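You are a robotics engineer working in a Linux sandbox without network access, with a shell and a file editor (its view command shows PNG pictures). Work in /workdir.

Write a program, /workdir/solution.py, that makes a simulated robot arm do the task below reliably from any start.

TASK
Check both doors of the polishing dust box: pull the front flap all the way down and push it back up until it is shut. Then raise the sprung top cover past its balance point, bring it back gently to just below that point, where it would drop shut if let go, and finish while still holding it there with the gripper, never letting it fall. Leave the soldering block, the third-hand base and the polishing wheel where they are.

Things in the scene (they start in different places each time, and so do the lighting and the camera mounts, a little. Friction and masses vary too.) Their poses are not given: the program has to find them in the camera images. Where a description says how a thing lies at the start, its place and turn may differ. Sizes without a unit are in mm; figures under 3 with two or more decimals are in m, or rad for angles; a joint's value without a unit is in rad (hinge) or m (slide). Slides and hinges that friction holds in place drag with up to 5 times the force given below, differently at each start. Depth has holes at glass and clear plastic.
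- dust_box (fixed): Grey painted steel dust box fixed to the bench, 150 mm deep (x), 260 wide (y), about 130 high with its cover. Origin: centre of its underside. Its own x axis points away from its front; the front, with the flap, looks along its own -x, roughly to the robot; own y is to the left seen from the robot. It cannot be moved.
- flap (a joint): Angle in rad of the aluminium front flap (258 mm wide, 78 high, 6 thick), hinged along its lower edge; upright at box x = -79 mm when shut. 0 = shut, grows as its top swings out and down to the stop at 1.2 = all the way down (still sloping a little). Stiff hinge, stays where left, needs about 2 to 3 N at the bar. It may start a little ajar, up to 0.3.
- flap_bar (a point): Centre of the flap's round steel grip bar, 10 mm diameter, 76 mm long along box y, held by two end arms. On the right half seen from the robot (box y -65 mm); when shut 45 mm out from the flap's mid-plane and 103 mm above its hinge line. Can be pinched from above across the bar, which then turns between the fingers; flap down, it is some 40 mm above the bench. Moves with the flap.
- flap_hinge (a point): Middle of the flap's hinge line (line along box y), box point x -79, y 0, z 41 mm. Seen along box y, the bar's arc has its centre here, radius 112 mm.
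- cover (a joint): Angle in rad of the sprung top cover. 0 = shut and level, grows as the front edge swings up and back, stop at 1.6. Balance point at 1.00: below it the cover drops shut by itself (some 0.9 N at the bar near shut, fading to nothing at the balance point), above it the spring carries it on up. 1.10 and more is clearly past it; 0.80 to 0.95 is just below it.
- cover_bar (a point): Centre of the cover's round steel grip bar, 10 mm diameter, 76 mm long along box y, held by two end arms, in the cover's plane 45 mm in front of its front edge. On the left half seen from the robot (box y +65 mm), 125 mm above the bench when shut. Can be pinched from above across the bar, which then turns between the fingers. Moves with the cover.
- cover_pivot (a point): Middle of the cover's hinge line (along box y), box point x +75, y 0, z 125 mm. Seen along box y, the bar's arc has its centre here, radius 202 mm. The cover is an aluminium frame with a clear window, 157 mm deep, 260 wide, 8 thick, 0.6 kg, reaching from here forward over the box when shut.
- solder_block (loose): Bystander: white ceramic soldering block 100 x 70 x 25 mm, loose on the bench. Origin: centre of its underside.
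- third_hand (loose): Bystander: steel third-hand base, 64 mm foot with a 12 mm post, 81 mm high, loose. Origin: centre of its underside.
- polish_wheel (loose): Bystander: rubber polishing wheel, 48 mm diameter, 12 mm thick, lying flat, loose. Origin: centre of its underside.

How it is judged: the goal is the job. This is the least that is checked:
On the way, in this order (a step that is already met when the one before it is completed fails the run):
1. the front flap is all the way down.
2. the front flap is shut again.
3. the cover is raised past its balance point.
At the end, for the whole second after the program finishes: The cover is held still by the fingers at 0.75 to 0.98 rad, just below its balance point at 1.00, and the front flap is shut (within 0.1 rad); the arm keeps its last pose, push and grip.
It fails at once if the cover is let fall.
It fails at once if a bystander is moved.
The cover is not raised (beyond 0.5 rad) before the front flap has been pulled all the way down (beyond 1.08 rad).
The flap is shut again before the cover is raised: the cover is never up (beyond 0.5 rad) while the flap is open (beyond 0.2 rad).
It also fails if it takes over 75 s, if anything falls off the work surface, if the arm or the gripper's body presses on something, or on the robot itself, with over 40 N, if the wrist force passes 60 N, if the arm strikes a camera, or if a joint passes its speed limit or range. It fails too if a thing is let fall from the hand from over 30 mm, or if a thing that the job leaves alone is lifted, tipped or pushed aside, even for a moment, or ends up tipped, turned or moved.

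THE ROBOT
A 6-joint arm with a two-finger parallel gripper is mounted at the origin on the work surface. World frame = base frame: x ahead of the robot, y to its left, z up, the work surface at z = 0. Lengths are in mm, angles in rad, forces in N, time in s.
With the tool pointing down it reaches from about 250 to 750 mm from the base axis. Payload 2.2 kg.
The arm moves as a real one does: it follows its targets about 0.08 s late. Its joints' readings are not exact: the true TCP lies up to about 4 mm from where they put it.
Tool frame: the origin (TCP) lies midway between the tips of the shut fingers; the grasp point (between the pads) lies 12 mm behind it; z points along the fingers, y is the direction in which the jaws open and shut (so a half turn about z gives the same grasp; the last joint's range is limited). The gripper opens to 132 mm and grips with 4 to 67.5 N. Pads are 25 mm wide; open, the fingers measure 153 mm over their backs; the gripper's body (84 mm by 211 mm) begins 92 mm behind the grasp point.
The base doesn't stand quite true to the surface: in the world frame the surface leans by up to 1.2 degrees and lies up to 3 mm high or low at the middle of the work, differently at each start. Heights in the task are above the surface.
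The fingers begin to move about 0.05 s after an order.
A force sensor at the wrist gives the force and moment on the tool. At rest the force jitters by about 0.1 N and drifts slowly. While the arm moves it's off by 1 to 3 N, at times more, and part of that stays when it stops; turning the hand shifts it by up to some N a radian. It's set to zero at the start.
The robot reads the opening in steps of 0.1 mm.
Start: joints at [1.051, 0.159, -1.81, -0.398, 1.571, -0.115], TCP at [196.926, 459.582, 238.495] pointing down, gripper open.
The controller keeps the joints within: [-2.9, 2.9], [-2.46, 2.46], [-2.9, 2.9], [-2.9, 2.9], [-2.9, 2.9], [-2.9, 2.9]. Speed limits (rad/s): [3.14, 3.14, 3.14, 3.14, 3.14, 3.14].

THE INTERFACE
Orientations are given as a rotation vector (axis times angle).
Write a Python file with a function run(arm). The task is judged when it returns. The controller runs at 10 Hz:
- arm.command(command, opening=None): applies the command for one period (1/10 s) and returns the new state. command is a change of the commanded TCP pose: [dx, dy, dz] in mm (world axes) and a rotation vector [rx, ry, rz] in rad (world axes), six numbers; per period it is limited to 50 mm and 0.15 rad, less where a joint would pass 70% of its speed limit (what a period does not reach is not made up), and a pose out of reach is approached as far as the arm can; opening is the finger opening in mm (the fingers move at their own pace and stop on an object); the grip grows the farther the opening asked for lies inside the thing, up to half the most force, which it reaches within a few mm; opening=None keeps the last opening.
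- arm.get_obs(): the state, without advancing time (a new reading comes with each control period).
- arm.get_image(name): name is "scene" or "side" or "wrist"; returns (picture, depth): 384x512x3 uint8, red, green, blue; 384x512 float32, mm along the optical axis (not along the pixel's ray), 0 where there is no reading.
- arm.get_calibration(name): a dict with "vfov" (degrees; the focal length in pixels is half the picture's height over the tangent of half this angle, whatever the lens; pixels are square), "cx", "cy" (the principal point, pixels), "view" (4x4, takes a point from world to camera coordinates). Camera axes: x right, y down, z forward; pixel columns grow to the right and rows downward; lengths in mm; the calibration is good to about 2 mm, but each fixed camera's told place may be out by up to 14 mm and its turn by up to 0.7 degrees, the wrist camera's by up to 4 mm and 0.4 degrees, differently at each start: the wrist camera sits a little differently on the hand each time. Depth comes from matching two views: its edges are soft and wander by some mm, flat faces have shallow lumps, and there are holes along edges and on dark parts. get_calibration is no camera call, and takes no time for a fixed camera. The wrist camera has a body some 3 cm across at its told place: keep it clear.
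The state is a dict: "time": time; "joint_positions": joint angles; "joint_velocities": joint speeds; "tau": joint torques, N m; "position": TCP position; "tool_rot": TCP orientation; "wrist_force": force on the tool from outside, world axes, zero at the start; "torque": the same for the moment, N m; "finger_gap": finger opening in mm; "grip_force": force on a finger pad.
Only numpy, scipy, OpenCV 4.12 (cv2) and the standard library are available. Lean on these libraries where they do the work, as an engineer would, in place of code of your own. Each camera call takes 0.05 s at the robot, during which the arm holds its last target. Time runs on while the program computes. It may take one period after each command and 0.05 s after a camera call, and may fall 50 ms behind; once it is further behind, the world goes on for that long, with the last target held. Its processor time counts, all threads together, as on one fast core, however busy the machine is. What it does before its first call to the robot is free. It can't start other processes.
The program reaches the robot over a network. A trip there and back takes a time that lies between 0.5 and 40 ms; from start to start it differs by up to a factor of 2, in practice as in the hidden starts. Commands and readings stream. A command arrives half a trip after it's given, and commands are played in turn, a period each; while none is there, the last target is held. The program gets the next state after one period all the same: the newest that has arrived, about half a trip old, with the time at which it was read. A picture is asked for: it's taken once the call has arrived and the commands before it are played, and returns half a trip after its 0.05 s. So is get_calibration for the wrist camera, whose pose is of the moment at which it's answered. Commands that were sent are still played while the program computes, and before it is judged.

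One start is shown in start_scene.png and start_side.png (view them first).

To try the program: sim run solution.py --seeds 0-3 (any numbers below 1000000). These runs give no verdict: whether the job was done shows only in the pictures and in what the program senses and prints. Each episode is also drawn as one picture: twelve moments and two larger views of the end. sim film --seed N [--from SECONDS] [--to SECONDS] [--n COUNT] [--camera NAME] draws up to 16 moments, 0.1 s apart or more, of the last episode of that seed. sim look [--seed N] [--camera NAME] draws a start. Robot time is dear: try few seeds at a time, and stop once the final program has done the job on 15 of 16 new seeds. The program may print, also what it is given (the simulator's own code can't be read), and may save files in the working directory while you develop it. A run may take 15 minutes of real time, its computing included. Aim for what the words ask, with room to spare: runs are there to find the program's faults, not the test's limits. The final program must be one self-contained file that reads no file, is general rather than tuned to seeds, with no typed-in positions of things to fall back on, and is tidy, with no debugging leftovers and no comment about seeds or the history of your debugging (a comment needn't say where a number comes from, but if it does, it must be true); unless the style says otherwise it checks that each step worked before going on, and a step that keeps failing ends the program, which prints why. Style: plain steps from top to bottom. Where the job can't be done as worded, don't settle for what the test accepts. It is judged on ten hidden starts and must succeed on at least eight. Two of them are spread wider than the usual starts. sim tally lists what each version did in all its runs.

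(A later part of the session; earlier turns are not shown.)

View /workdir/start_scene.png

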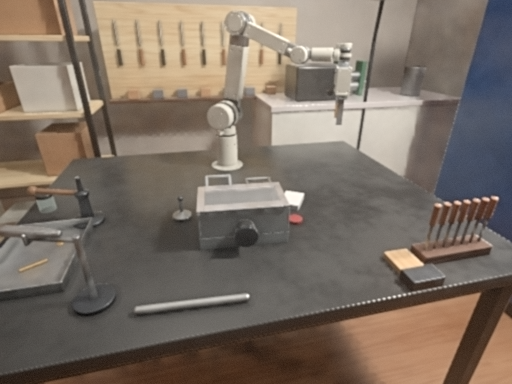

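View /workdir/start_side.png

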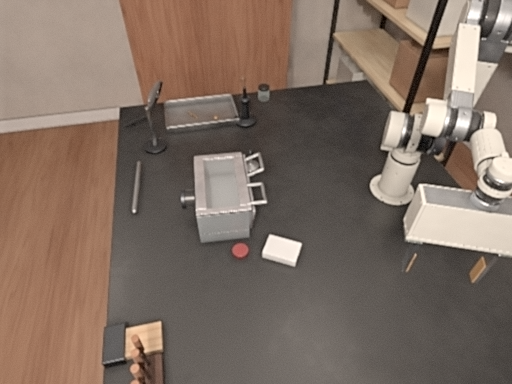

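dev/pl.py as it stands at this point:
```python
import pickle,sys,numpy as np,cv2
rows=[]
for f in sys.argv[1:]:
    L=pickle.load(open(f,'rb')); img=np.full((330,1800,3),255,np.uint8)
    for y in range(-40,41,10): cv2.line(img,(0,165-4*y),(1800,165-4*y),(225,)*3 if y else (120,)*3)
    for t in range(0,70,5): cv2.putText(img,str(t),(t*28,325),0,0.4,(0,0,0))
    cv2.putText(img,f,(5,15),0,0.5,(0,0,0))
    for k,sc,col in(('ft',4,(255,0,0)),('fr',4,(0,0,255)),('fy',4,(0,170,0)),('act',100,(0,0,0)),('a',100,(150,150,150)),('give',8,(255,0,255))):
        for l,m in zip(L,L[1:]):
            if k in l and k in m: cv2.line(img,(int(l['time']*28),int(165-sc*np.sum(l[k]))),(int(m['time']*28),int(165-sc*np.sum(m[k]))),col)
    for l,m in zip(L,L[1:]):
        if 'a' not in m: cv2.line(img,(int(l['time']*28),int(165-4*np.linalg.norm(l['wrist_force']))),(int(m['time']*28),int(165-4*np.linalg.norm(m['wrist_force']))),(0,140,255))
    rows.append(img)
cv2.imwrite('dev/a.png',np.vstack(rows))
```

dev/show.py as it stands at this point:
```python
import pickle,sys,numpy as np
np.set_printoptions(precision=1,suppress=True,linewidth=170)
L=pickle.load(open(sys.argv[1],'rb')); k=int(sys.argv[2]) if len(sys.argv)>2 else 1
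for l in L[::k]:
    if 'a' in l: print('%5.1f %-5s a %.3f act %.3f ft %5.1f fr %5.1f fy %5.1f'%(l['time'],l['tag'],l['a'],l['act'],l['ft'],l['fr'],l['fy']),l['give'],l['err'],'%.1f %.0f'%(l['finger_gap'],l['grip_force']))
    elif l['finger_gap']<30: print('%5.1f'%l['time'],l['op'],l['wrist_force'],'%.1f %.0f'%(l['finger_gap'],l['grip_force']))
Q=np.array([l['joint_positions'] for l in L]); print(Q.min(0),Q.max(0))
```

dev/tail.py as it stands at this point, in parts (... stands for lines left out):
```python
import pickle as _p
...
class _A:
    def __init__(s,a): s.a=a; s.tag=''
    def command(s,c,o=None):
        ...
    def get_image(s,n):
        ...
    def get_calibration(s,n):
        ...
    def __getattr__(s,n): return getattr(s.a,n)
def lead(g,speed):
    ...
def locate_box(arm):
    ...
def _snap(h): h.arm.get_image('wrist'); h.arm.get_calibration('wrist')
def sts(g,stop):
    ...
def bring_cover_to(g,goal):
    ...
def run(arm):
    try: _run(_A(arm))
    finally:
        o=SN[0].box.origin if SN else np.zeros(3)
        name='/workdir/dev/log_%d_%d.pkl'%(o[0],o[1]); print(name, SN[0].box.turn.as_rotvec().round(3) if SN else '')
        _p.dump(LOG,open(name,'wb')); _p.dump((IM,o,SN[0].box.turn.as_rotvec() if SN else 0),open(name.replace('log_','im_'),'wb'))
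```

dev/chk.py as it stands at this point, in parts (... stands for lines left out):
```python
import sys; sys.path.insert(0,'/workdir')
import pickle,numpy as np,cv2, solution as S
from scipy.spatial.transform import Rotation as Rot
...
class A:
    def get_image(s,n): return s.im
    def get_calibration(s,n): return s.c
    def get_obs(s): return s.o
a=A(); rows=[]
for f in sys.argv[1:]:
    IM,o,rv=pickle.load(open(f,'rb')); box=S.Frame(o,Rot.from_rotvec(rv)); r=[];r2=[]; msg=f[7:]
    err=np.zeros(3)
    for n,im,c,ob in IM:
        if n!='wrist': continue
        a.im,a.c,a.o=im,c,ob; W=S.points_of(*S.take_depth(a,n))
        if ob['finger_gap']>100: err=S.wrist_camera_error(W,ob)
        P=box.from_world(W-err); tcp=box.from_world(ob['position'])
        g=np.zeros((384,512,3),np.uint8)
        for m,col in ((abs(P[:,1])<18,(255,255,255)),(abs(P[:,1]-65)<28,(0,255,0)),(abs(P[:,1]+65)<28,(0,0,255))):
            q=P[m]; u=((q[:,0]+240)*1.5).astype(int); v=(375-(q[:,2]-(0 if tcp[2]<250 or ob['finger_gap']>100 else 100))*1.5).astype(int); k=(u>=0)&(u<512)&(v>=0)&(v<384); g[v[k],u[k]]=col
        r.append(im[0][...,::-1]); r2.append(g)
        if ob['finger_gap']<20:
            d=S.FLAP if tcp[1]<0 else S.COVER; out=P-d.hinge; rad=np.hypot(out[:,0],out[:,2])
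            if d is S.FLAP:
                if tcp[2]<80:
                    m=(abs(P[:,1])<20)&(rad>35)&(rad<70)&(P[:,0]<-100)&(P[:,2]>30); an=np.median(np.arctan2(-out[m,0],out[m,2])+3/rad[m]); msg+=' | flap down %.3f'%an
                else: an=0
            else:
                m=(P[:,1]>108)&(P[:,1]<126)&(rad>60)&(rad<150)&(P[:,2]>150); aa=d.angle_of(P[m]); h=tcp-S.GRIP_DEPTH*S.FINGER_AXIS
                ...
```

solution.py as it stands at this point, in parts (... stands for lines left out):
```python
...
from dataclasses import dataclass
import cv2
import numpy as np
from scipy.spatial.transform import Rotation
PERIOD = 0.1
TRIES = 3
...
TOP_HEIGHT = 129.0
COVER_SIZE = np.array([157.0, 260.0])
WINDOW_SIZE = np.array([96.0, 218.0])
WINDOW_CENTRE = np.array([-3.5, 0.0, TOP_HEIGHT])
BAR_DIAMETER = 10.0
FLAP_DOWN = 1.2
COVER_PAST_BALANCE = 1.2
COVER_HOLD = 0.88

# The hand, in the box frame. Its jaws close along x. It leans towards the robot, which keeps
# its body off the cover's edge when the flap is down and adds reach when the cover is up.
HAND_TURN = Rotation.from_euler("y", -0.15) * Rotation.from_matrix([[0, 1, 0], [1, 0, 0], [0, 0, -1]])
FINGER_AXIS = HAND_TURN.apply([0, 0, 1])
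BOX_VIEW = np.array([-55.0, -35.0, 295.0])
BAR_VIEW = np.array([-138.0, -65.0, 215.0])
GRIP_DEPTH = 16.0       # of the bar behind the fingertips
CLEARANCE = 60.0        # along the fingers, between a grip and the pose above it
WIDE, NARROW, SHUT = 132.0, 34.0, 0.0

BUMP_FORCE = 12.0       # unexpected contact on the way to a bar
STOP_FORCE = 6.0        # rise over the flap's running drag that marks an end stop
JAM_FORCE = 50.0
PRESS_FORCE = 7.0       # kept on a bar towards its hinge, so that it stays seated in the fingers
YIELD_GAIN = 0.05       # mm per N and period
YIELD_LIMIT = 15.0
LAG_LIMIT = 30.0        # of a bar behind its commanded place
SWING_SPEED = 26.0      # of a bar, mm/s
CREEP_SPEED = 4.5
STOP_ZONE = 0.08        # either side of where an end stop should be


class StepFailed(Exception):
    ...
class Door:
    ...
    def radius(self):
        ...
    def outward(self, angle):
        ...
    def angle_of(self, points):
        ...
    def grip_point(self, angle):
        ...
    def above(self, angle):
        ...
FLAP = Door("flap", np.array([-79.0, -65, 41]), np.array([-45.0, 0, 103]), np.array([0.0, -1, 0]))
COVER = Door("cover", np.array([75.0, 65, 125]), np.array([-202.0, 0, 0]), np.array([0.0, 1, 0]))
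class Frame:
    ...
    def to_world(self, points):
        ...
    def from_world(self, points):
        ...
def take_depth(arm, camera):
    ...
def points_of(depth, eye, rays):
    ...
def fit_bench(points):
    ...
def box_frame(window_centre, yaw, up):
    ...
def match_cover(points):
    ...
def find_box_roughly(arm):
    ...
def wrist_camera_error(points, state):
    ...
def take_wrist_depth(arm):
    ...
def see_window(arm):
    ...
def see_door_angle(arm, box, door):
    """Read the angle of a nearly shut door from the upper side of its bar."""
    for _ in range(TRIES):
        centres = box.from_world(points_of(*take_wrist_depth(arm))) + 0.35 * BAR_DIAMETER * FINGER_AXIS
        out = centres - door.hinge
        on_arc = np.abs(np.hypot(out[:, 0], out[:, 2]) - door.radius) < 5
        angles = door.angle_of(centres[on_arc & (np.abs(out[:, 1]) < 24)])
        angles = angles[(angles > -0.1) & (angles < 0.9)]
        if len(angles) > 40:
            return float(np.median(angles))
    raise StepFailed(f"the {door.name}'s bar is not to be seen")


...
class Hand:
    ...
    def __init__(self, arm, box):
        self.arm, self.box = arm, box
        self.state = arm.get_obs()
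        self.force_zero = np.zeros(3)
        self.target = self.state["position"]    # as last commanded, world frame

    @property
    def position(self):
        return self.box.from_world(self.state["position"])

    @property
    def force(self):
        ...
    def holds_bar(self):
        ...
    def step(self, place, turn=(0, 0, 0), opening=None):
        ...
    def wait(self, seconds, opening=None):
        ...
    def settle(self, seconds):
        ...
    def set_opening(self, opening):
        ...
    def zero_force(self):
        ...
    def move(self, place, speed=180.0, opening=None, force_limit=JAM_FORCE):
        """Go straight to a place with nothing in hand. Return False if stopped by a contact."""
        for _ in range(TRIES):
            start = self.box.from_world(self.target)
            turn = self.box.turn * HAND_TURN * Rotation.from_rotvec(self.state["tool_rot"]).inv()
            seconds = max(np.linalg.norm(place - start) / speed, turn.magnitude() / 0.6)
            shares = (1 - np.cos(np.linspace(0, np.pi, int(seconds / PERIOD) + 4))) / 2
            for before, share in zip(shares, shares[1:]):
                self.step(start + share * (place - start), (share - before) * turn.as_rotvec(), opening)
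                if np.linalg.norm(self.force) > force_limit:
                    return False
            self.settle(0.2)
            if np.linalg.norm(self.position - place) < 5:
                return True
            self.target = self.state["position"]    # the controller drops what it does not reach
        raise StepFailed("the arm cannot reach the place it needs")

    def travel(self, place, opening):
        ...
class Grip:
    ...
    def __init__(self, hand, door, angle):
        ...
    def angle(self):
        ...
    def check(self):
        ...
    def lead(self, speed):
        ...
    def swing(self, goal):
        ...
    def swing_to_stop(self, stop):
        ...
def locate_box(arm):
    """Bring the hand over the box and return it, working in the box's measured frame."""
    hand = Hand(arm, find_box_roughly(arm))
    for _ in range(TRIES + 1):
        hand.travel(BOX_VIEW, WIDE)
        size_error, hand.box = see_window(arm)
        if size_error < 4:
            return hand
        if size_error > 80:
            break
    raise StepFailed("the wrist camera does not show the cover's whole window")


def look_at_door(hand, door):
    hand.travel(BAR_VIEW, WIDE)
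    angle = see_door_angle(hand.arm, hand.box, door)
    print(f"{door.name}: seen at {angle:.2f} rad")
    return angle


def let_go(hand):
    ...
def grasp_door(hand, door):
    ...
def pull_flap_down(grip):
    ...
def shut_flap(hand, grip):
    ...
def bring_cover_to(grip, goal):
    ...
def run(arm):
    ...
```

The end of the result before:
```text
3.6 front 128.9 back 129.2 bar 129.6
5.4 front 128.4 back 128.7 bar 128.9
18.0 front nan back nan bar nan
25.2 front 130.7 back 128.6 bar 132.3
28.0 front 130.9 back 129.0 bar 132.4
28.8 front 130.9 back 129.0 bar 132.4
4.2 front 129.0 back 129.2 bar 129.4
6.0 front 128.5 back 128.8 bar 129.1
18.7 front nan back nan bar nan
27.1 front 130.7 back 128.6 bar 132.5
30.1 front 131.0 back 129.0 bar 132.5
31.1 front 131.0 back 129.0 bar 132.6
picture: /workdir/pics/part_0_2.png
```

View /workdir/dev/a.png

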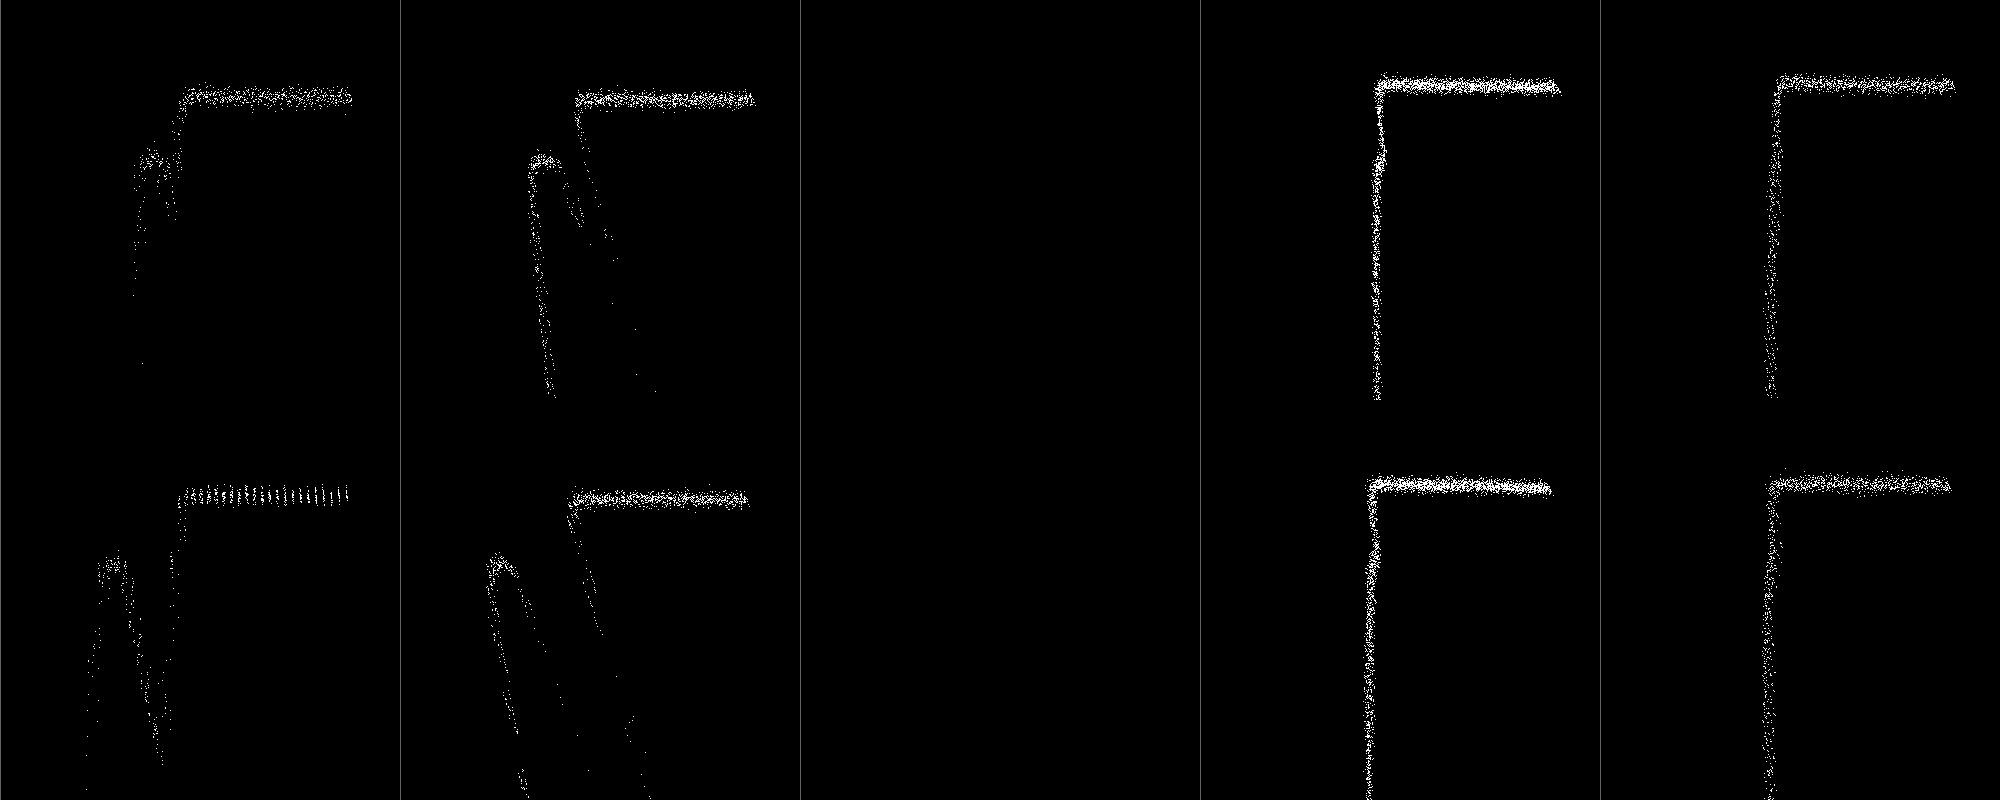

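```bash
cd /workdir; sed -i 's/^YIELD_GAIN = 0.05/YIELD_GAIN = 0.04/; s/^YIELD_LIMIT = 15.0/YIELD_LIMIT = 20.0/; s/^GRIP_DEPTH = 16.0/GRIP_DEPTH = 18.0/' solution.py; rm dev/log_* dev/im_*; cat solution.py dev/tail.py > dev/t.py; sim run dev/t.py --seeds 10-15 | grep -v drawn;  python dev/chk.py dev/im_*; python dev/pl.py dev/log_*; for f in dev/log_*; do python dev/show.py $f | tail -1; done
```

View /workdir/dev/a.png

```text
seed 10: ran (50.85 s, 0.07 s of it while the program computed)
  peaks (forces smoothed over 0.04 s; joint_speed as a share of its limit): {'wrist_N': 28.6, 'joint_speed': 0.24}
  printed:
    flap: seen at 0.14 rad
    flap: drag 7 N, stop felt at 1.23 rad
    flap: drag 9 N, stop felt at -0.02 rad
    flap: seen at -0.01 rad
    cover: seen at 0.02 rad
    cover: held at 1.20 rad
    cover: held at 0.88 rad
    done: the flap is shut and the cover is held just below its balance point
    /workdir/dev/log_625_44.pkl [ 0.007  0.025 -0.004]
seed 11: ran (52.48 s, 0.07 s of it while the program computed)
  peaks (forces smoothed over 0.04 s; joint_speed as a share of its limit): {'wrist_N': 29.43, 'joint_speed': 0.27}
  printed:
    flap: seen at 0.04 rad
    flap: drag 7 N, stop felt at 1.24 rad
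    flap: drag 8 N, stop felt at 0.01 rad
    flap: seen at 0.00 rad
    cover: seen at 0.02 rad
    cover: held at 1.20 rad
    cover: held at 0.88 rad
    done: the flap is shut and the cover is held just below its balance point
    /workdir/dev/log_626_110.pkl [-0.009 -0.006 -0.324]
seed 12: ran (51.63 s, 0.07 s of it while the program computed)
  peaks (forces smoothed over 0.04 s; joint_speed as a share of its limit): {'wrist_N': 30.94, 'joint_speed': 0.29}
  printed:
    flap: seen at 0.10 rad
    flap: drag 4 N, stop felt at 1.24 rad
    flap: drag 6 N, stop felt at -0.02 rad
    flap: seen at -0.01 rad
    cover: seen at 0.02 rad
    cover: held at 1.21 rad
    cover: held at 0.87 rad
    done: the flap is shut and the cover is held just below its balance point
    /workdir/dev/log_551_176.pkl [-0.013 -0.001  0.271]
seed 13: ran (51.59 s, 0.08 s of it while the program computed)
  peaks (forces smoothed over 0.04 s; joint_speed as a share of its limit): {'wrist_N': 31.15, 'joint_speed': 0.24}
  printed:
    flap: seen at 0.01 rad
    flap: drag 7 N, stop felt at 1.23 rad
    flap: drag 10 N, stop felt at -0.01 rad
    flap: seen at -0.01 rad
    cover: seen at 0.01 rad
    cover: held at 1.20 rad
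    cover: held at 0.88 rad
    done: the flap is shut and the cover is held just below its balance point
    /workdir/dev/log_662_39.pkl [ 0.009  0.016 -0.014]
seed 14: ran (53.48 s, 0.07 s of it while the program computed)
  peaks (forces smoothed over 0.04 s; joint_speed as a share of its limit): {'wrist_N': 25.57, 'joint_speed': 0.31}
  printed:
    flap: seen at 0.18 rad
    flap: drag 10 N, stop felt at 1.23 rad
    flap: drag 11 N, stop felt at -0.02 rad
    flap: seen at -0.01 rad
    cover: seen at 0.02 rad
    cover: held at 1.20 rad
    cover: held at 0.88 rad
    done: the flap is shut and the cover is held just below its balance point
    /workdir/dev/log_603_-23.pkl [-0.006  0.002  0.509]
seed 15: ran (51.87 s, 0.06 s of it while the program computed)
  peaks (forces smoothed over 0.04 s; joint_speed as a share of its limit): {'wrist_N': 31.46, 'joint_speed': 0.25}
  printed:
    flap: seen at 0.16 rad
    flap: drag 10 N, stop felt at 1.23 rad
    flap: drag 12 N, stop felt at -0.02 rad
    flap: seen at -0.01 rad
    cover: seen at 0.02 rad
    cover: held at 1.20 rad
    cover: held at 0.88 rad
    done: the flap is shut and the cover is held just below its balance point
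    /workdir/dev/log_584_151.pkl [ 0.008  0.011 -0.325]
6 run
551_176.pkl top129.1 top128.4 | flap down 1.195 depth 22.9 depth 16.2 top129.7 top129.6 | cover 1.202 (n155; hand 1.205) depth 12.9 | cover 0.864 (n593; hand 0.875) depth 14.6
584_151.pkl top129.1 top128.4 | flap down 1.186 depth 23.6 depth 15.9 top129.7 top130.0 | cover 1.201 (n178; hand 1.205) depth 10.6 | cover 0.868 (n619; hand 0.876) depth 13.4
603_-23.pkl top129.1 top129.1 | flap down 1.175 depth 24.6 depth 15.9 top130.5 top130.5 | cover 1.203 (n162; hand 1.204) depth 12.5 | cover 0.868 (n598; hand 0.876) depth 14.4
625_44.pkl top129.0 top128.2 | flap down 1.205 depth 21.6 depth 15.8 top129.5 top129.4 | cover 1.201 (n177; hand 1.204) depth 13.3 | cover 0.867 (n634; hand 0.876) depth 15.3
626_110.pkl top129.0 top128.8 | flap down 1.213 depth 21.2 depth 23.9 top129.7 top129.2 | cover 1.201 (n168; hand 1.204) depth 14.3 | cover 0.865 (n600; hand 0.875) depth 15.3
662_39.pkl top129.1 top129.6 | flap down 1.167 depth 25.3 depth 16.0 top129.5 top129.6 | cover 1.199 (n139; hand 1.203) depth 12.0 | cover 0.867 (n568; hand 0.877) depth 13.8
[ 0.  -0.  -2.6 -1.9  1.5 -1.8] [ 1.1  0.7 -1.6 -0.4  1.6 -0.1]
[ 0.2  0.  -2.5 -1.7  1.5 -1.1] [ 1.1  0.6 -1.3 -0.3  1.6 -0.1]
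[-0.5 -0.1 -2.3 -1.4  1.6 -2.6] [ 1.1  0.7 -1.5 -0.3  1.7 -0.1]
[-0.2 -0.  -2.4 -1.6  1.5 -1.8] [ 1.1  0.6 -1.3 -0.3  1.6 -0.1]
[ 0.1  0.  -2.4 -1.7  1.5 -1.2] [ 1.1  0.7 -1.2 -0.3  1.6 -0.1]
[-0.2 -0.  -2.3 -1.6  1.5 -1.7] [ 1.1  0.7 -1.2 -0.3  1.6 -0.1]
```

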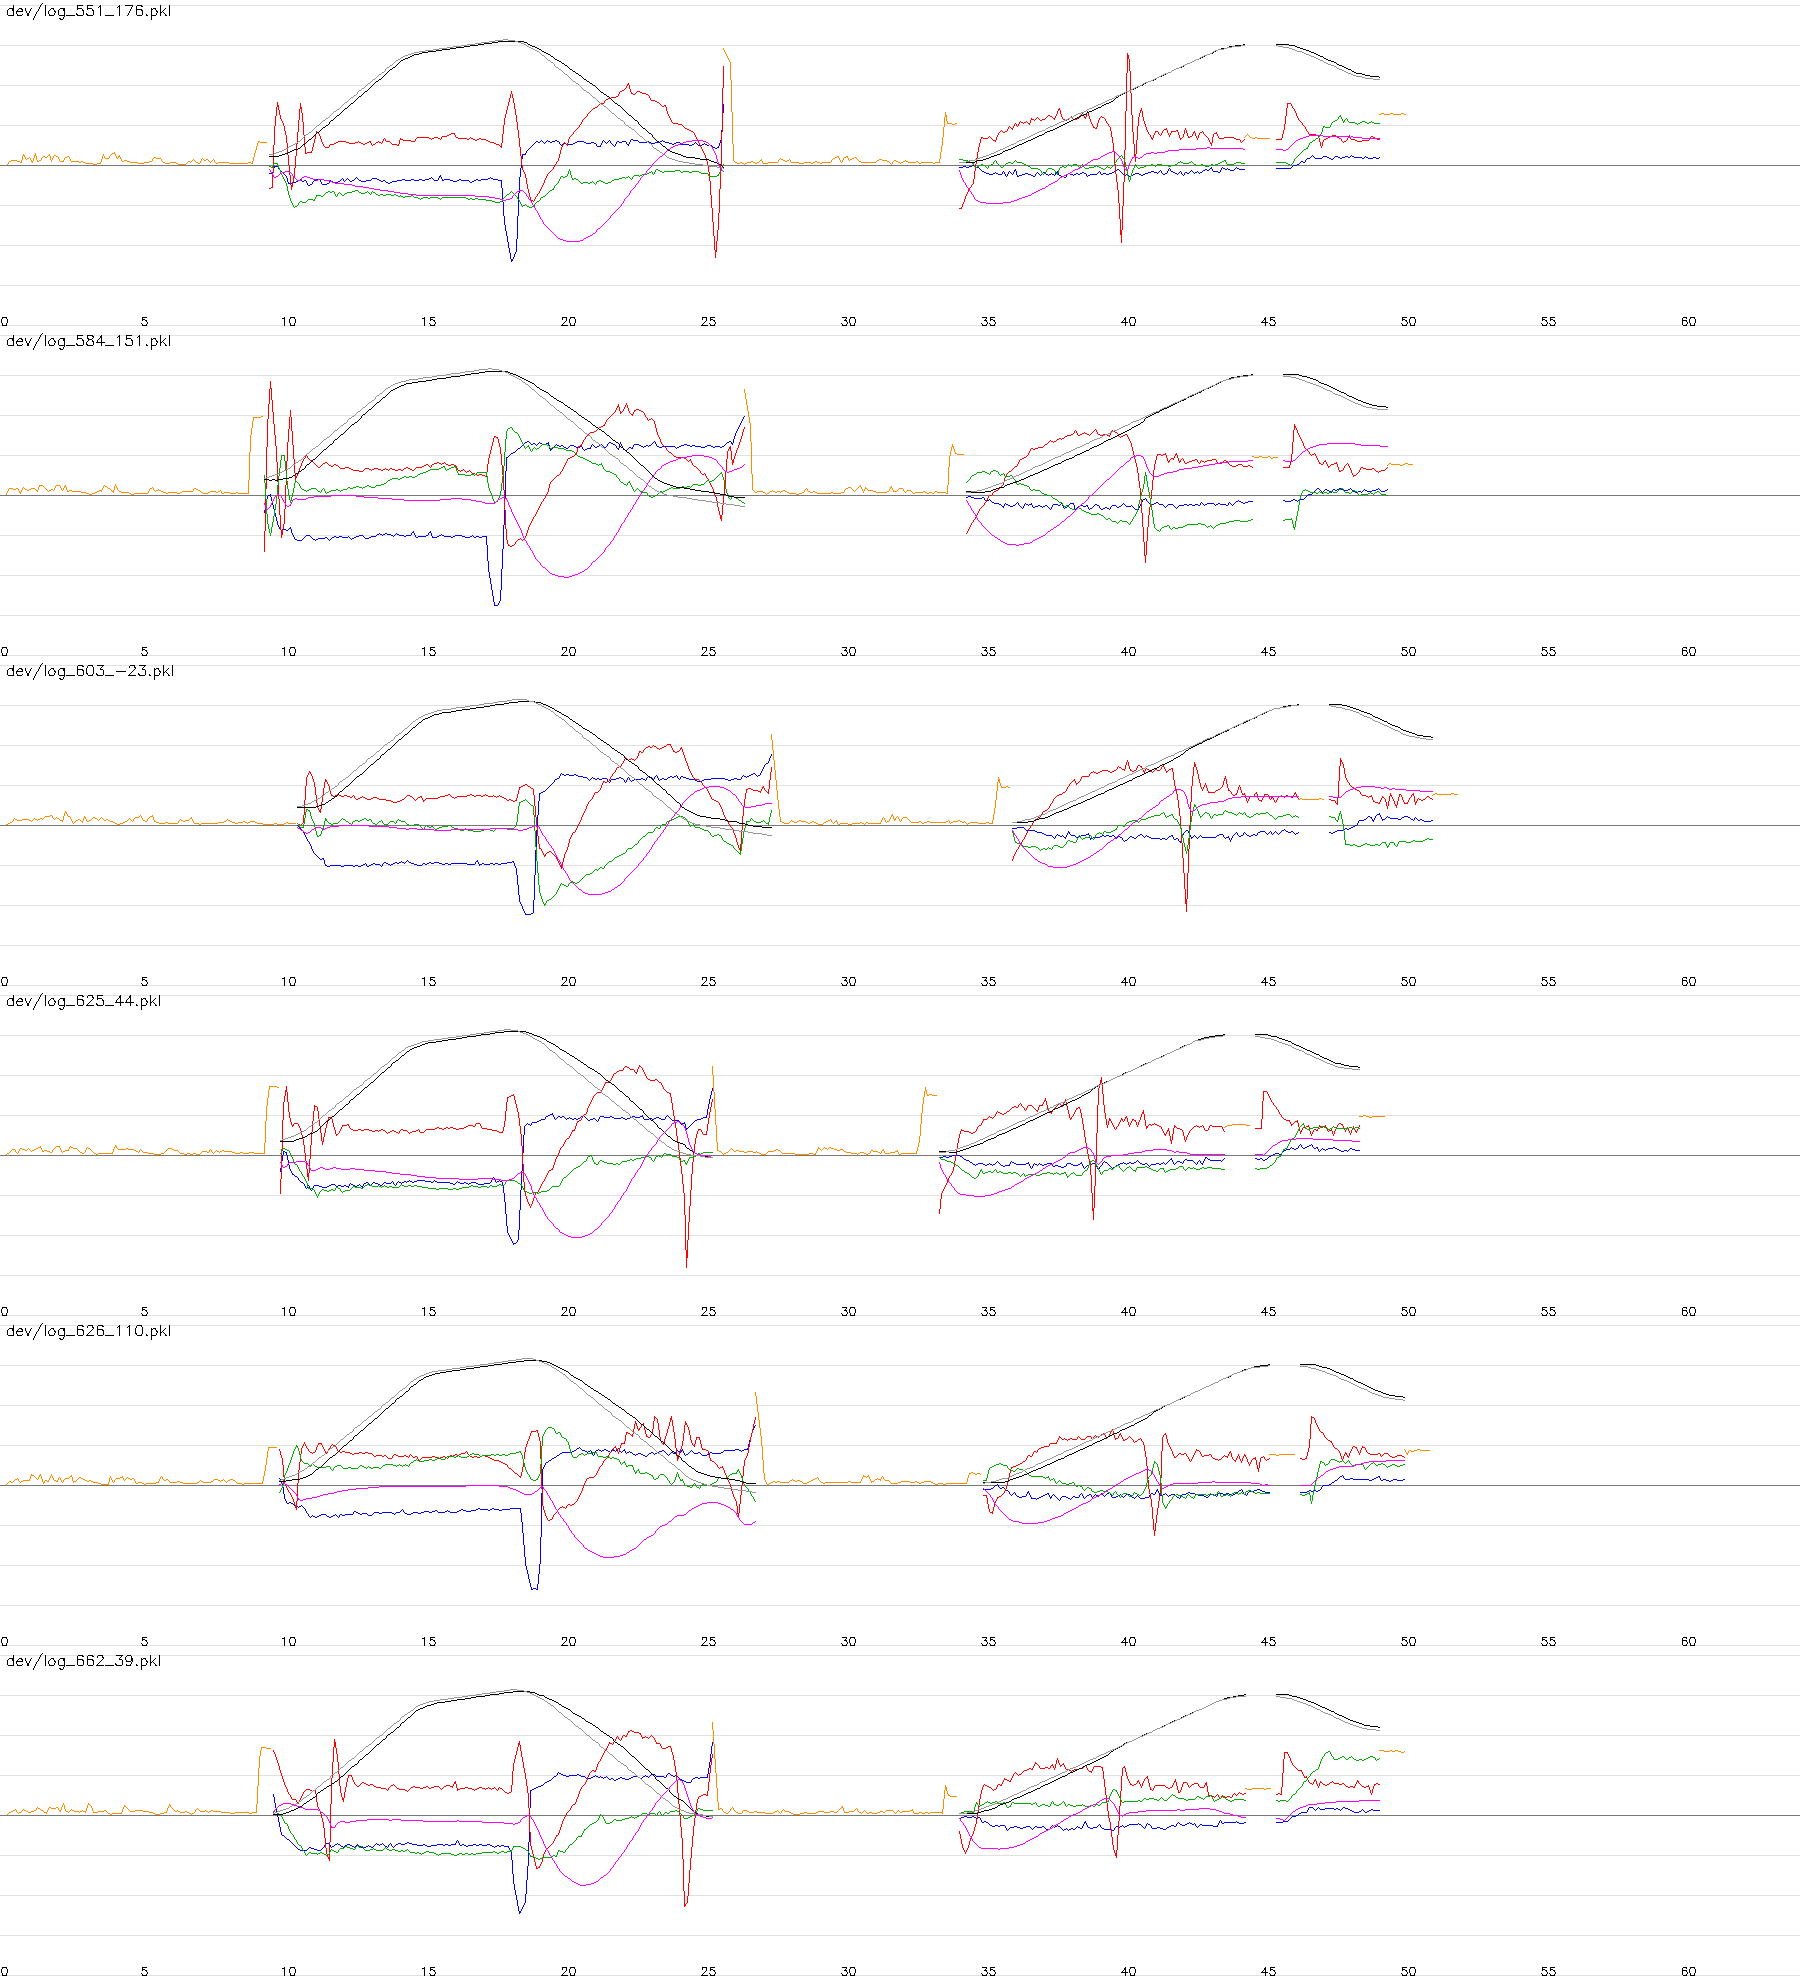

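```bash
cd /workdir; python - <<'E'
s=open('solution.py').read()
def rep(a,b):
    global s
    assert s.count(a)==1,a
    s=s.replace(a,b)
rep('''BOX_VIEW = np.array([-55.0, -35.0, 295.0])
BAR_VIEW = np.array([-138.0, -65.0, 215.0])
''','''HALF_TURN_FROM = 0.25   # a box turned farther to the left is worked with the hand half turned
BOX_VIEW = np.array([-45.0, -35.0, 295.0])      # TCP, when the wrist camera is on its left
BAR_VIEW = np.array([-138.0, 0.0, 215.0])       # TCP, before it is shifted along y to a bar
''')
rep('''        self.target = self.state["position"]    # as last commanded, world frame
''','''        self.target = self.state["position"]    # as last commanded, world frame
        # The half turn keeps the last joint off its limit and the camera out from under the arm.
        base = box.from_world(np.zeros(3))
        half_turned = np.arctan2(base[1], -base[0]) > HALF_TURN_FROM
        self.turn = HAND_TURN * Rotation.from_euler("z", np.pi * half_turned)
        self.box_view = BOX_VIEW * [1, -1 if half_turned else 1, 1]
''')
rep("self.box.turn * HAND_TURN *","self.box.turn * self.turn *")
rep("hand.travel(BOX_VIEW, WIDE)","hand.travel(hand.box_view, WIDE)")
rep("hand.travel(BAR_VIEW, WIDE)","hand.travel(BAR_VIEW + [0, door.hinge[1], 0], WIDE)")
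open('solution.py','w').write(s)
t=open('dev/tail.py').read()
t=t.replace("    try: _run(_A(arm))\n","    A=_A(arm)\n    try:\n        A.get_image('scene'); A.get_calibration('scene'); _run(A)\n        for n in ('scene','side'): A.get_image(n); A.get_calibration(n)\n")
open('dev/tail.py','w').write(t)
E
sed -i 's/m=(P\[:,1\]>108)&(P\[:,1\]<126)&/m=(abs(P[:,1])>108)\&(abs(P[:,1])<126)\&/' dev/chk.py
rm dev/log_* dev/im_*; cat solution.py dev/tail.py > dev/t.py; sim run dev/t.py --seeds 14-15;  python dev/chk.py dev/im_*; cp dev/a.png dev/c.png; python dev/pl.py dev/log_*; for f in dev/log_*; do python dev/show.py $f | tail -1; done
```

View /workdir/dev/c.png

```text
seed 14: ran (53.92 s, 0.07 s of it while the program computed)
  peaks (forces smoothed over 0.04 s; joint_speed as a share of its limit): {'wrist_N': 30.32, 'joint_speed': 0.2}
  printed:
    flap: seen at 0.18 rad
    flap: drag 9 N, stop felt at 1.23 rad
    flap: drag 11 N, stop felt at 0.01 rad
    flap: seen at -0.01 rad
    cover: seen at 0.70 rad
    cover: seen at 0.69 rad
    cover: seen at 0.70 rad
    stopped: could not get hold of the cover's bar
    /workdir/dev/log_603_-18.pkl [-0.005 -0.004  0.508]
seed 15: ran (54.73 s, 0.07 s of it while the program computed)
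  peaks (forces smoothed over 0.04 s; joint_speed as a share of its limit): {'wrist_N': 30.92, 'joint_speed': 0.24}
  printed:
    flap: seen at 0.16 rad
    flap: drag 10 N, stop felt at 1.23 rad
    flap: drag 13 N, stop felt at -0.02 rad
    flap: seen at -0.01 rad
    cover: seen at 0.70 rad
    cover: seen at 0.70 rad
    cover: seen at 0.71 rad
    stopped: could not get hold of the cover's bar
    /workdir/dev/log_584_151.pkl [ 0.008  0.011 -0.325]
seed 14 drawn, picture: /workdir/pics/film_21_14.png
seed 15 drawn, picture: /workdir/pics/film_21_15.png
2 run
584_151.pkl top129.0 top128.3 | flap down 1.185 depth 23.7 depth 15.8 top129.6 top131.0 top130.9 top130.9
603_-18.pkl top129.1 top129.9 | flap down nan depth 118.0 depth 22.5 top131.3 top130.5 top130.5 top130.5
[ 0.2  0.  -2.5 -1.7  1.5 -1.1] [ 1.1  0.6 -1.5 -0.3  1.6 -0.1]
[-0.5 -0.1 -2.2 -1.4  1.6 -0.1] [ 1.1  0.7 -1.6 -0.4  1.7  0.9]
numpy/_core/fromnumeric.py:3860: RuntimeWarning: Mean of empty slice.
  return _methods._mean(a, axis=axis, dtype=dtype,
numpy/_core/_methods.py:144: RuntimeWarning: invalid value encountered in scalar divide
  ret = ret.dtype.type(ret / rcount)
```

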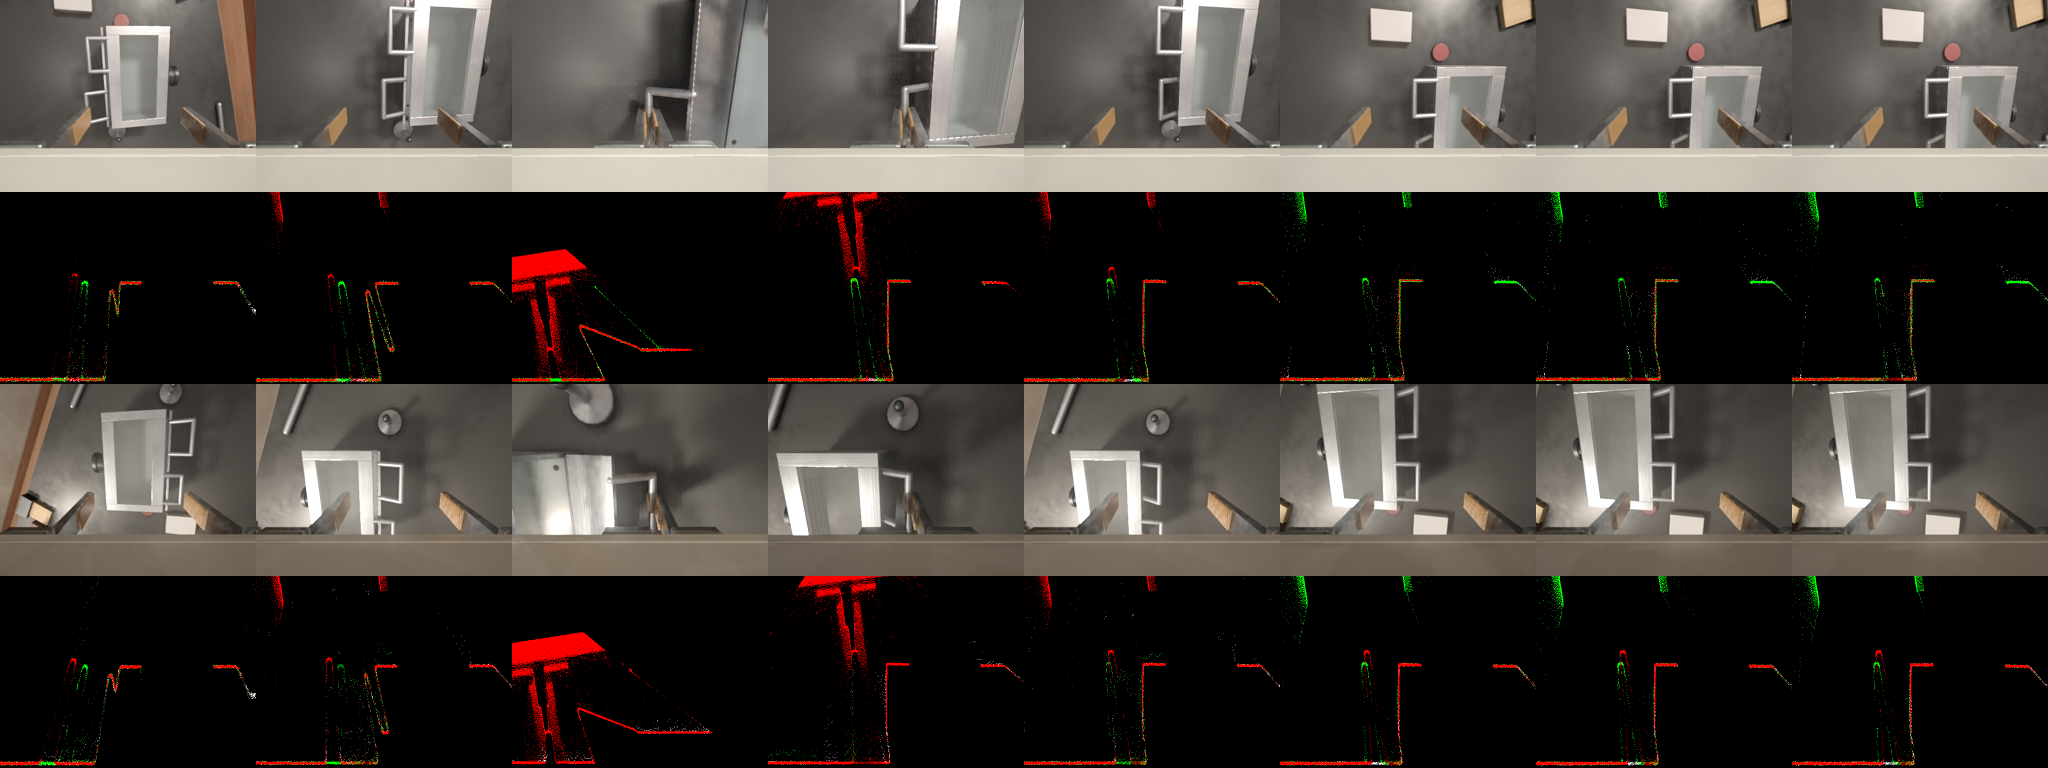

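```bash
cd /workdir; python - <<'E'
s=open('solution.py').read()
a='''        centres = box.from_world(points_of(*take_wrist_depth(arm))) + 0.35 * BAR_DIAMETER * FINGER_AXIS
'''
b='''        points = box.from_world(points_of(*take_wrist_depth(arm)))
        below_fingers = points[points[:, 2] < BAR_VIEW[2] - 45]
        centres = below_fingers + 0.35 * BAR_DIAMETER * FINGER_AXIS
'''
assert a in s
open('solution.py','w').write(s.replace(a,b))
E
cat > dev/chk3.py <<'E'
exec(open('dev/chk.py').read().split('a=A()')[0])
a=A()
for f in sys.argv[1:]:
    IM,o,rv=pickle.load(open(f,'rb')); box=S.Frame(o,Rot.from_rotvec(rv))
    for n,im,c,ob in IM:
        t=box.from_world(ob['position'])
        if n!='wrist' or abs(t[2]-215)>5: continue
        a.im,a.c,a.o=im,c,ob; d=S.FLAP if t[1]<0 else S.COVER
        P=box.from_world(S.points_of(*S.take_wrist_depth(a))); out=P+3.5*S.FINGER_AXIS-d.hinge
        m=(P[:,2]<170)&(abs(np.hypot(out[:,0],out[:,2])-d.radius)<5)&(abs(out[:,1])<24); an=d.angle_of(out[m]+d.hinge); an=an[(an>-.1)&(an<.9)]
        print(d.name,'%.3f'%S.see_door_angle(a,box,d),len(an),np.percentile(an,[10,90]))
E
python dev/chk3.py dev/im_*; rm dev/log_* dev/im_*;  cat solution.py dev/tail.py > dev/t.py; sim run dev/t.py --seeds 14,0,3;  python dev/chk.py dev/im_* 2>/dev/null; python dev/pl.py dev/log_*; for f in dev/log_*; do python dev/show.py $f | tail -1; done
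python - <<'E'
import pickle,glob,cv2,numpy as np
rows=[]
for f in sorted(glob.glob('dev/im_*')):
    IM=pickle.load(open(f,'rb'))[0]; r=[]
    for n in('scene','side'):
        x=[i[1][0][...,::-1] for i in IM if i[0]==n]; r+=[x[-1],np.clip(3*cv2.absdiff(x[0],x[-1]).astype(int),0,255).astype(np.uint8)]
    rows.append(np.hstack(r))
cv2.imwrite('dev/b.png',np.vstack(rows))
E
```

View /workdir/dev/a.png

View /workdir/dev/b.png

```text
flap 0.162 302 [0.14 0.19]
flap -0.005 333 [-0.03  0.02]
cover 0.023 342 [0.   0.03]
cover 0.023 347 [0.   0.03]
cover 0.022 345 [-0.03  0.03]
flap 0.176 335 [0.16 0.21]
flap -0.011 343 [-0.03  0.02]
cover 0.022 357 [-0.01  0.03]
cover 0.022 354 [-0.01  0.03]
cover 0.022 346 [-0.    0.03]
seed 14: ran (52.37 s, 0.12 s of it while the program computed)
  peaks (forces smoothed over 0.04 s; joint_speed as a share of its limit): {'wrist_N': 30.32, 'joint_speed': 0.18}
  printed:
    flap: seen at 0.18 rad
    flap: drag 9 N, stop felt at 1.23 rad
    flap: drag 11 N, stop felt at 0.01 rad
    flap: seen at -0.01 rad
    cover: seen at 0.02 rad
    cover: held at 1.20 rad
    cover: held at 0.88 rad
    done: the flap is shut and the cover is held just below its balance point
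    /workdir/dev/log_603_-18.pkl [-0.005 -0.004  0.508]
seed 0: ran (52.32 s, 0.07 s of it while the program computed)
  peaks (forces smoothed over 0.04 s; joint_speed as a share of its limit): {'wrist_N': 24.13, 'joint_speed': 0.24}
  printed:
    flap: seen at 0.23 rad
    flap: drag 7 N, stop felt at 1.23 rad
    flap: drag 8 N, stop felt at -0.03 rad
    flap: seen at -0.01 rad
    cover: seen at 0.02 rad
    cover: held at 1.20 rad
    cover: held at 0.88 rad
    done: the flap is shut and the cover is held just below its balance point
    /workdir/dev/log_599_-181.pkl [ 0.01   0.019 -0.772]
seed 3: ran (54.35 s, 0.07 s of it while the program computed)
  peaks (forces smoothed over 0.04 s; joint_speed as a share of its limit): {'wrist_N': 24.43, 'joint_speed': 0.2}
  printed:
    flap: seen at 0.02 rad
    flap: drag 4 N, stop felt at 1.24 rad
    flap: drag 5 N, stop felt at -0.00 rad
    flap: seen at -0.01 rad
    cover: seen at 0.00 rad
    cover: held at 1.20 rad
    cover: held at 0.88 rad
    done: the flap is shut and the cover is held just below its balance point
    /workdir/dev/log_564_-173.pkl [ 0.011 -0.018  0.194]
seed 0 drawn, picture: /workdir/pics/film_24_0.png
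seed 3 drawn, picture: /workdir/pics/film_24_3.png
seed 14 drawn, picture: /workdir/pics/film_24_14.png
3 run
564_-173.pkl top129.1 top129.9 | flap down nan depth 118.6 depth 16.9 top129.9 top128.9 | cover 1.195 (n286; hand 1.204) depth 13.1 | cover 0.863 (n764; hand 0.876) depth 14.1
599_-181.pkl top129.0 top128.1 | flap down 1.198 depth 21.4 depth 14.9 top129.3 top130.1 | cover 1.200 (n177; hand 1.205) depth 13.2 | cover 0.870 (n600; hand 0.876) depth 15.8
603_-18.pkl top129.1 top129.9 | flap down nan depth 118.0 depth 22.5 top131.3 top130.5 | cover 1.194 (n307; hand 1.204) depth 12.6 | cover 0.868 (n738; hand 0.876) depth 14.1
[-0.8 -0.2 -2.4 -1.5  1.6 -0.1] [ 1.1  0.7 -1.7 -0.4  1.7  1. ]
[-0.4 -0.2 -2.5 -1.6  1.5 -1.2] [ 1.1  0.6 -1.2 -0.2  1.6 -0.1]
[-0.5 -0.1 -2.3 -1.4  1.6 -0.1] [ 1.1  0.7 -1.6 -0.4  1.7  1. ]
```

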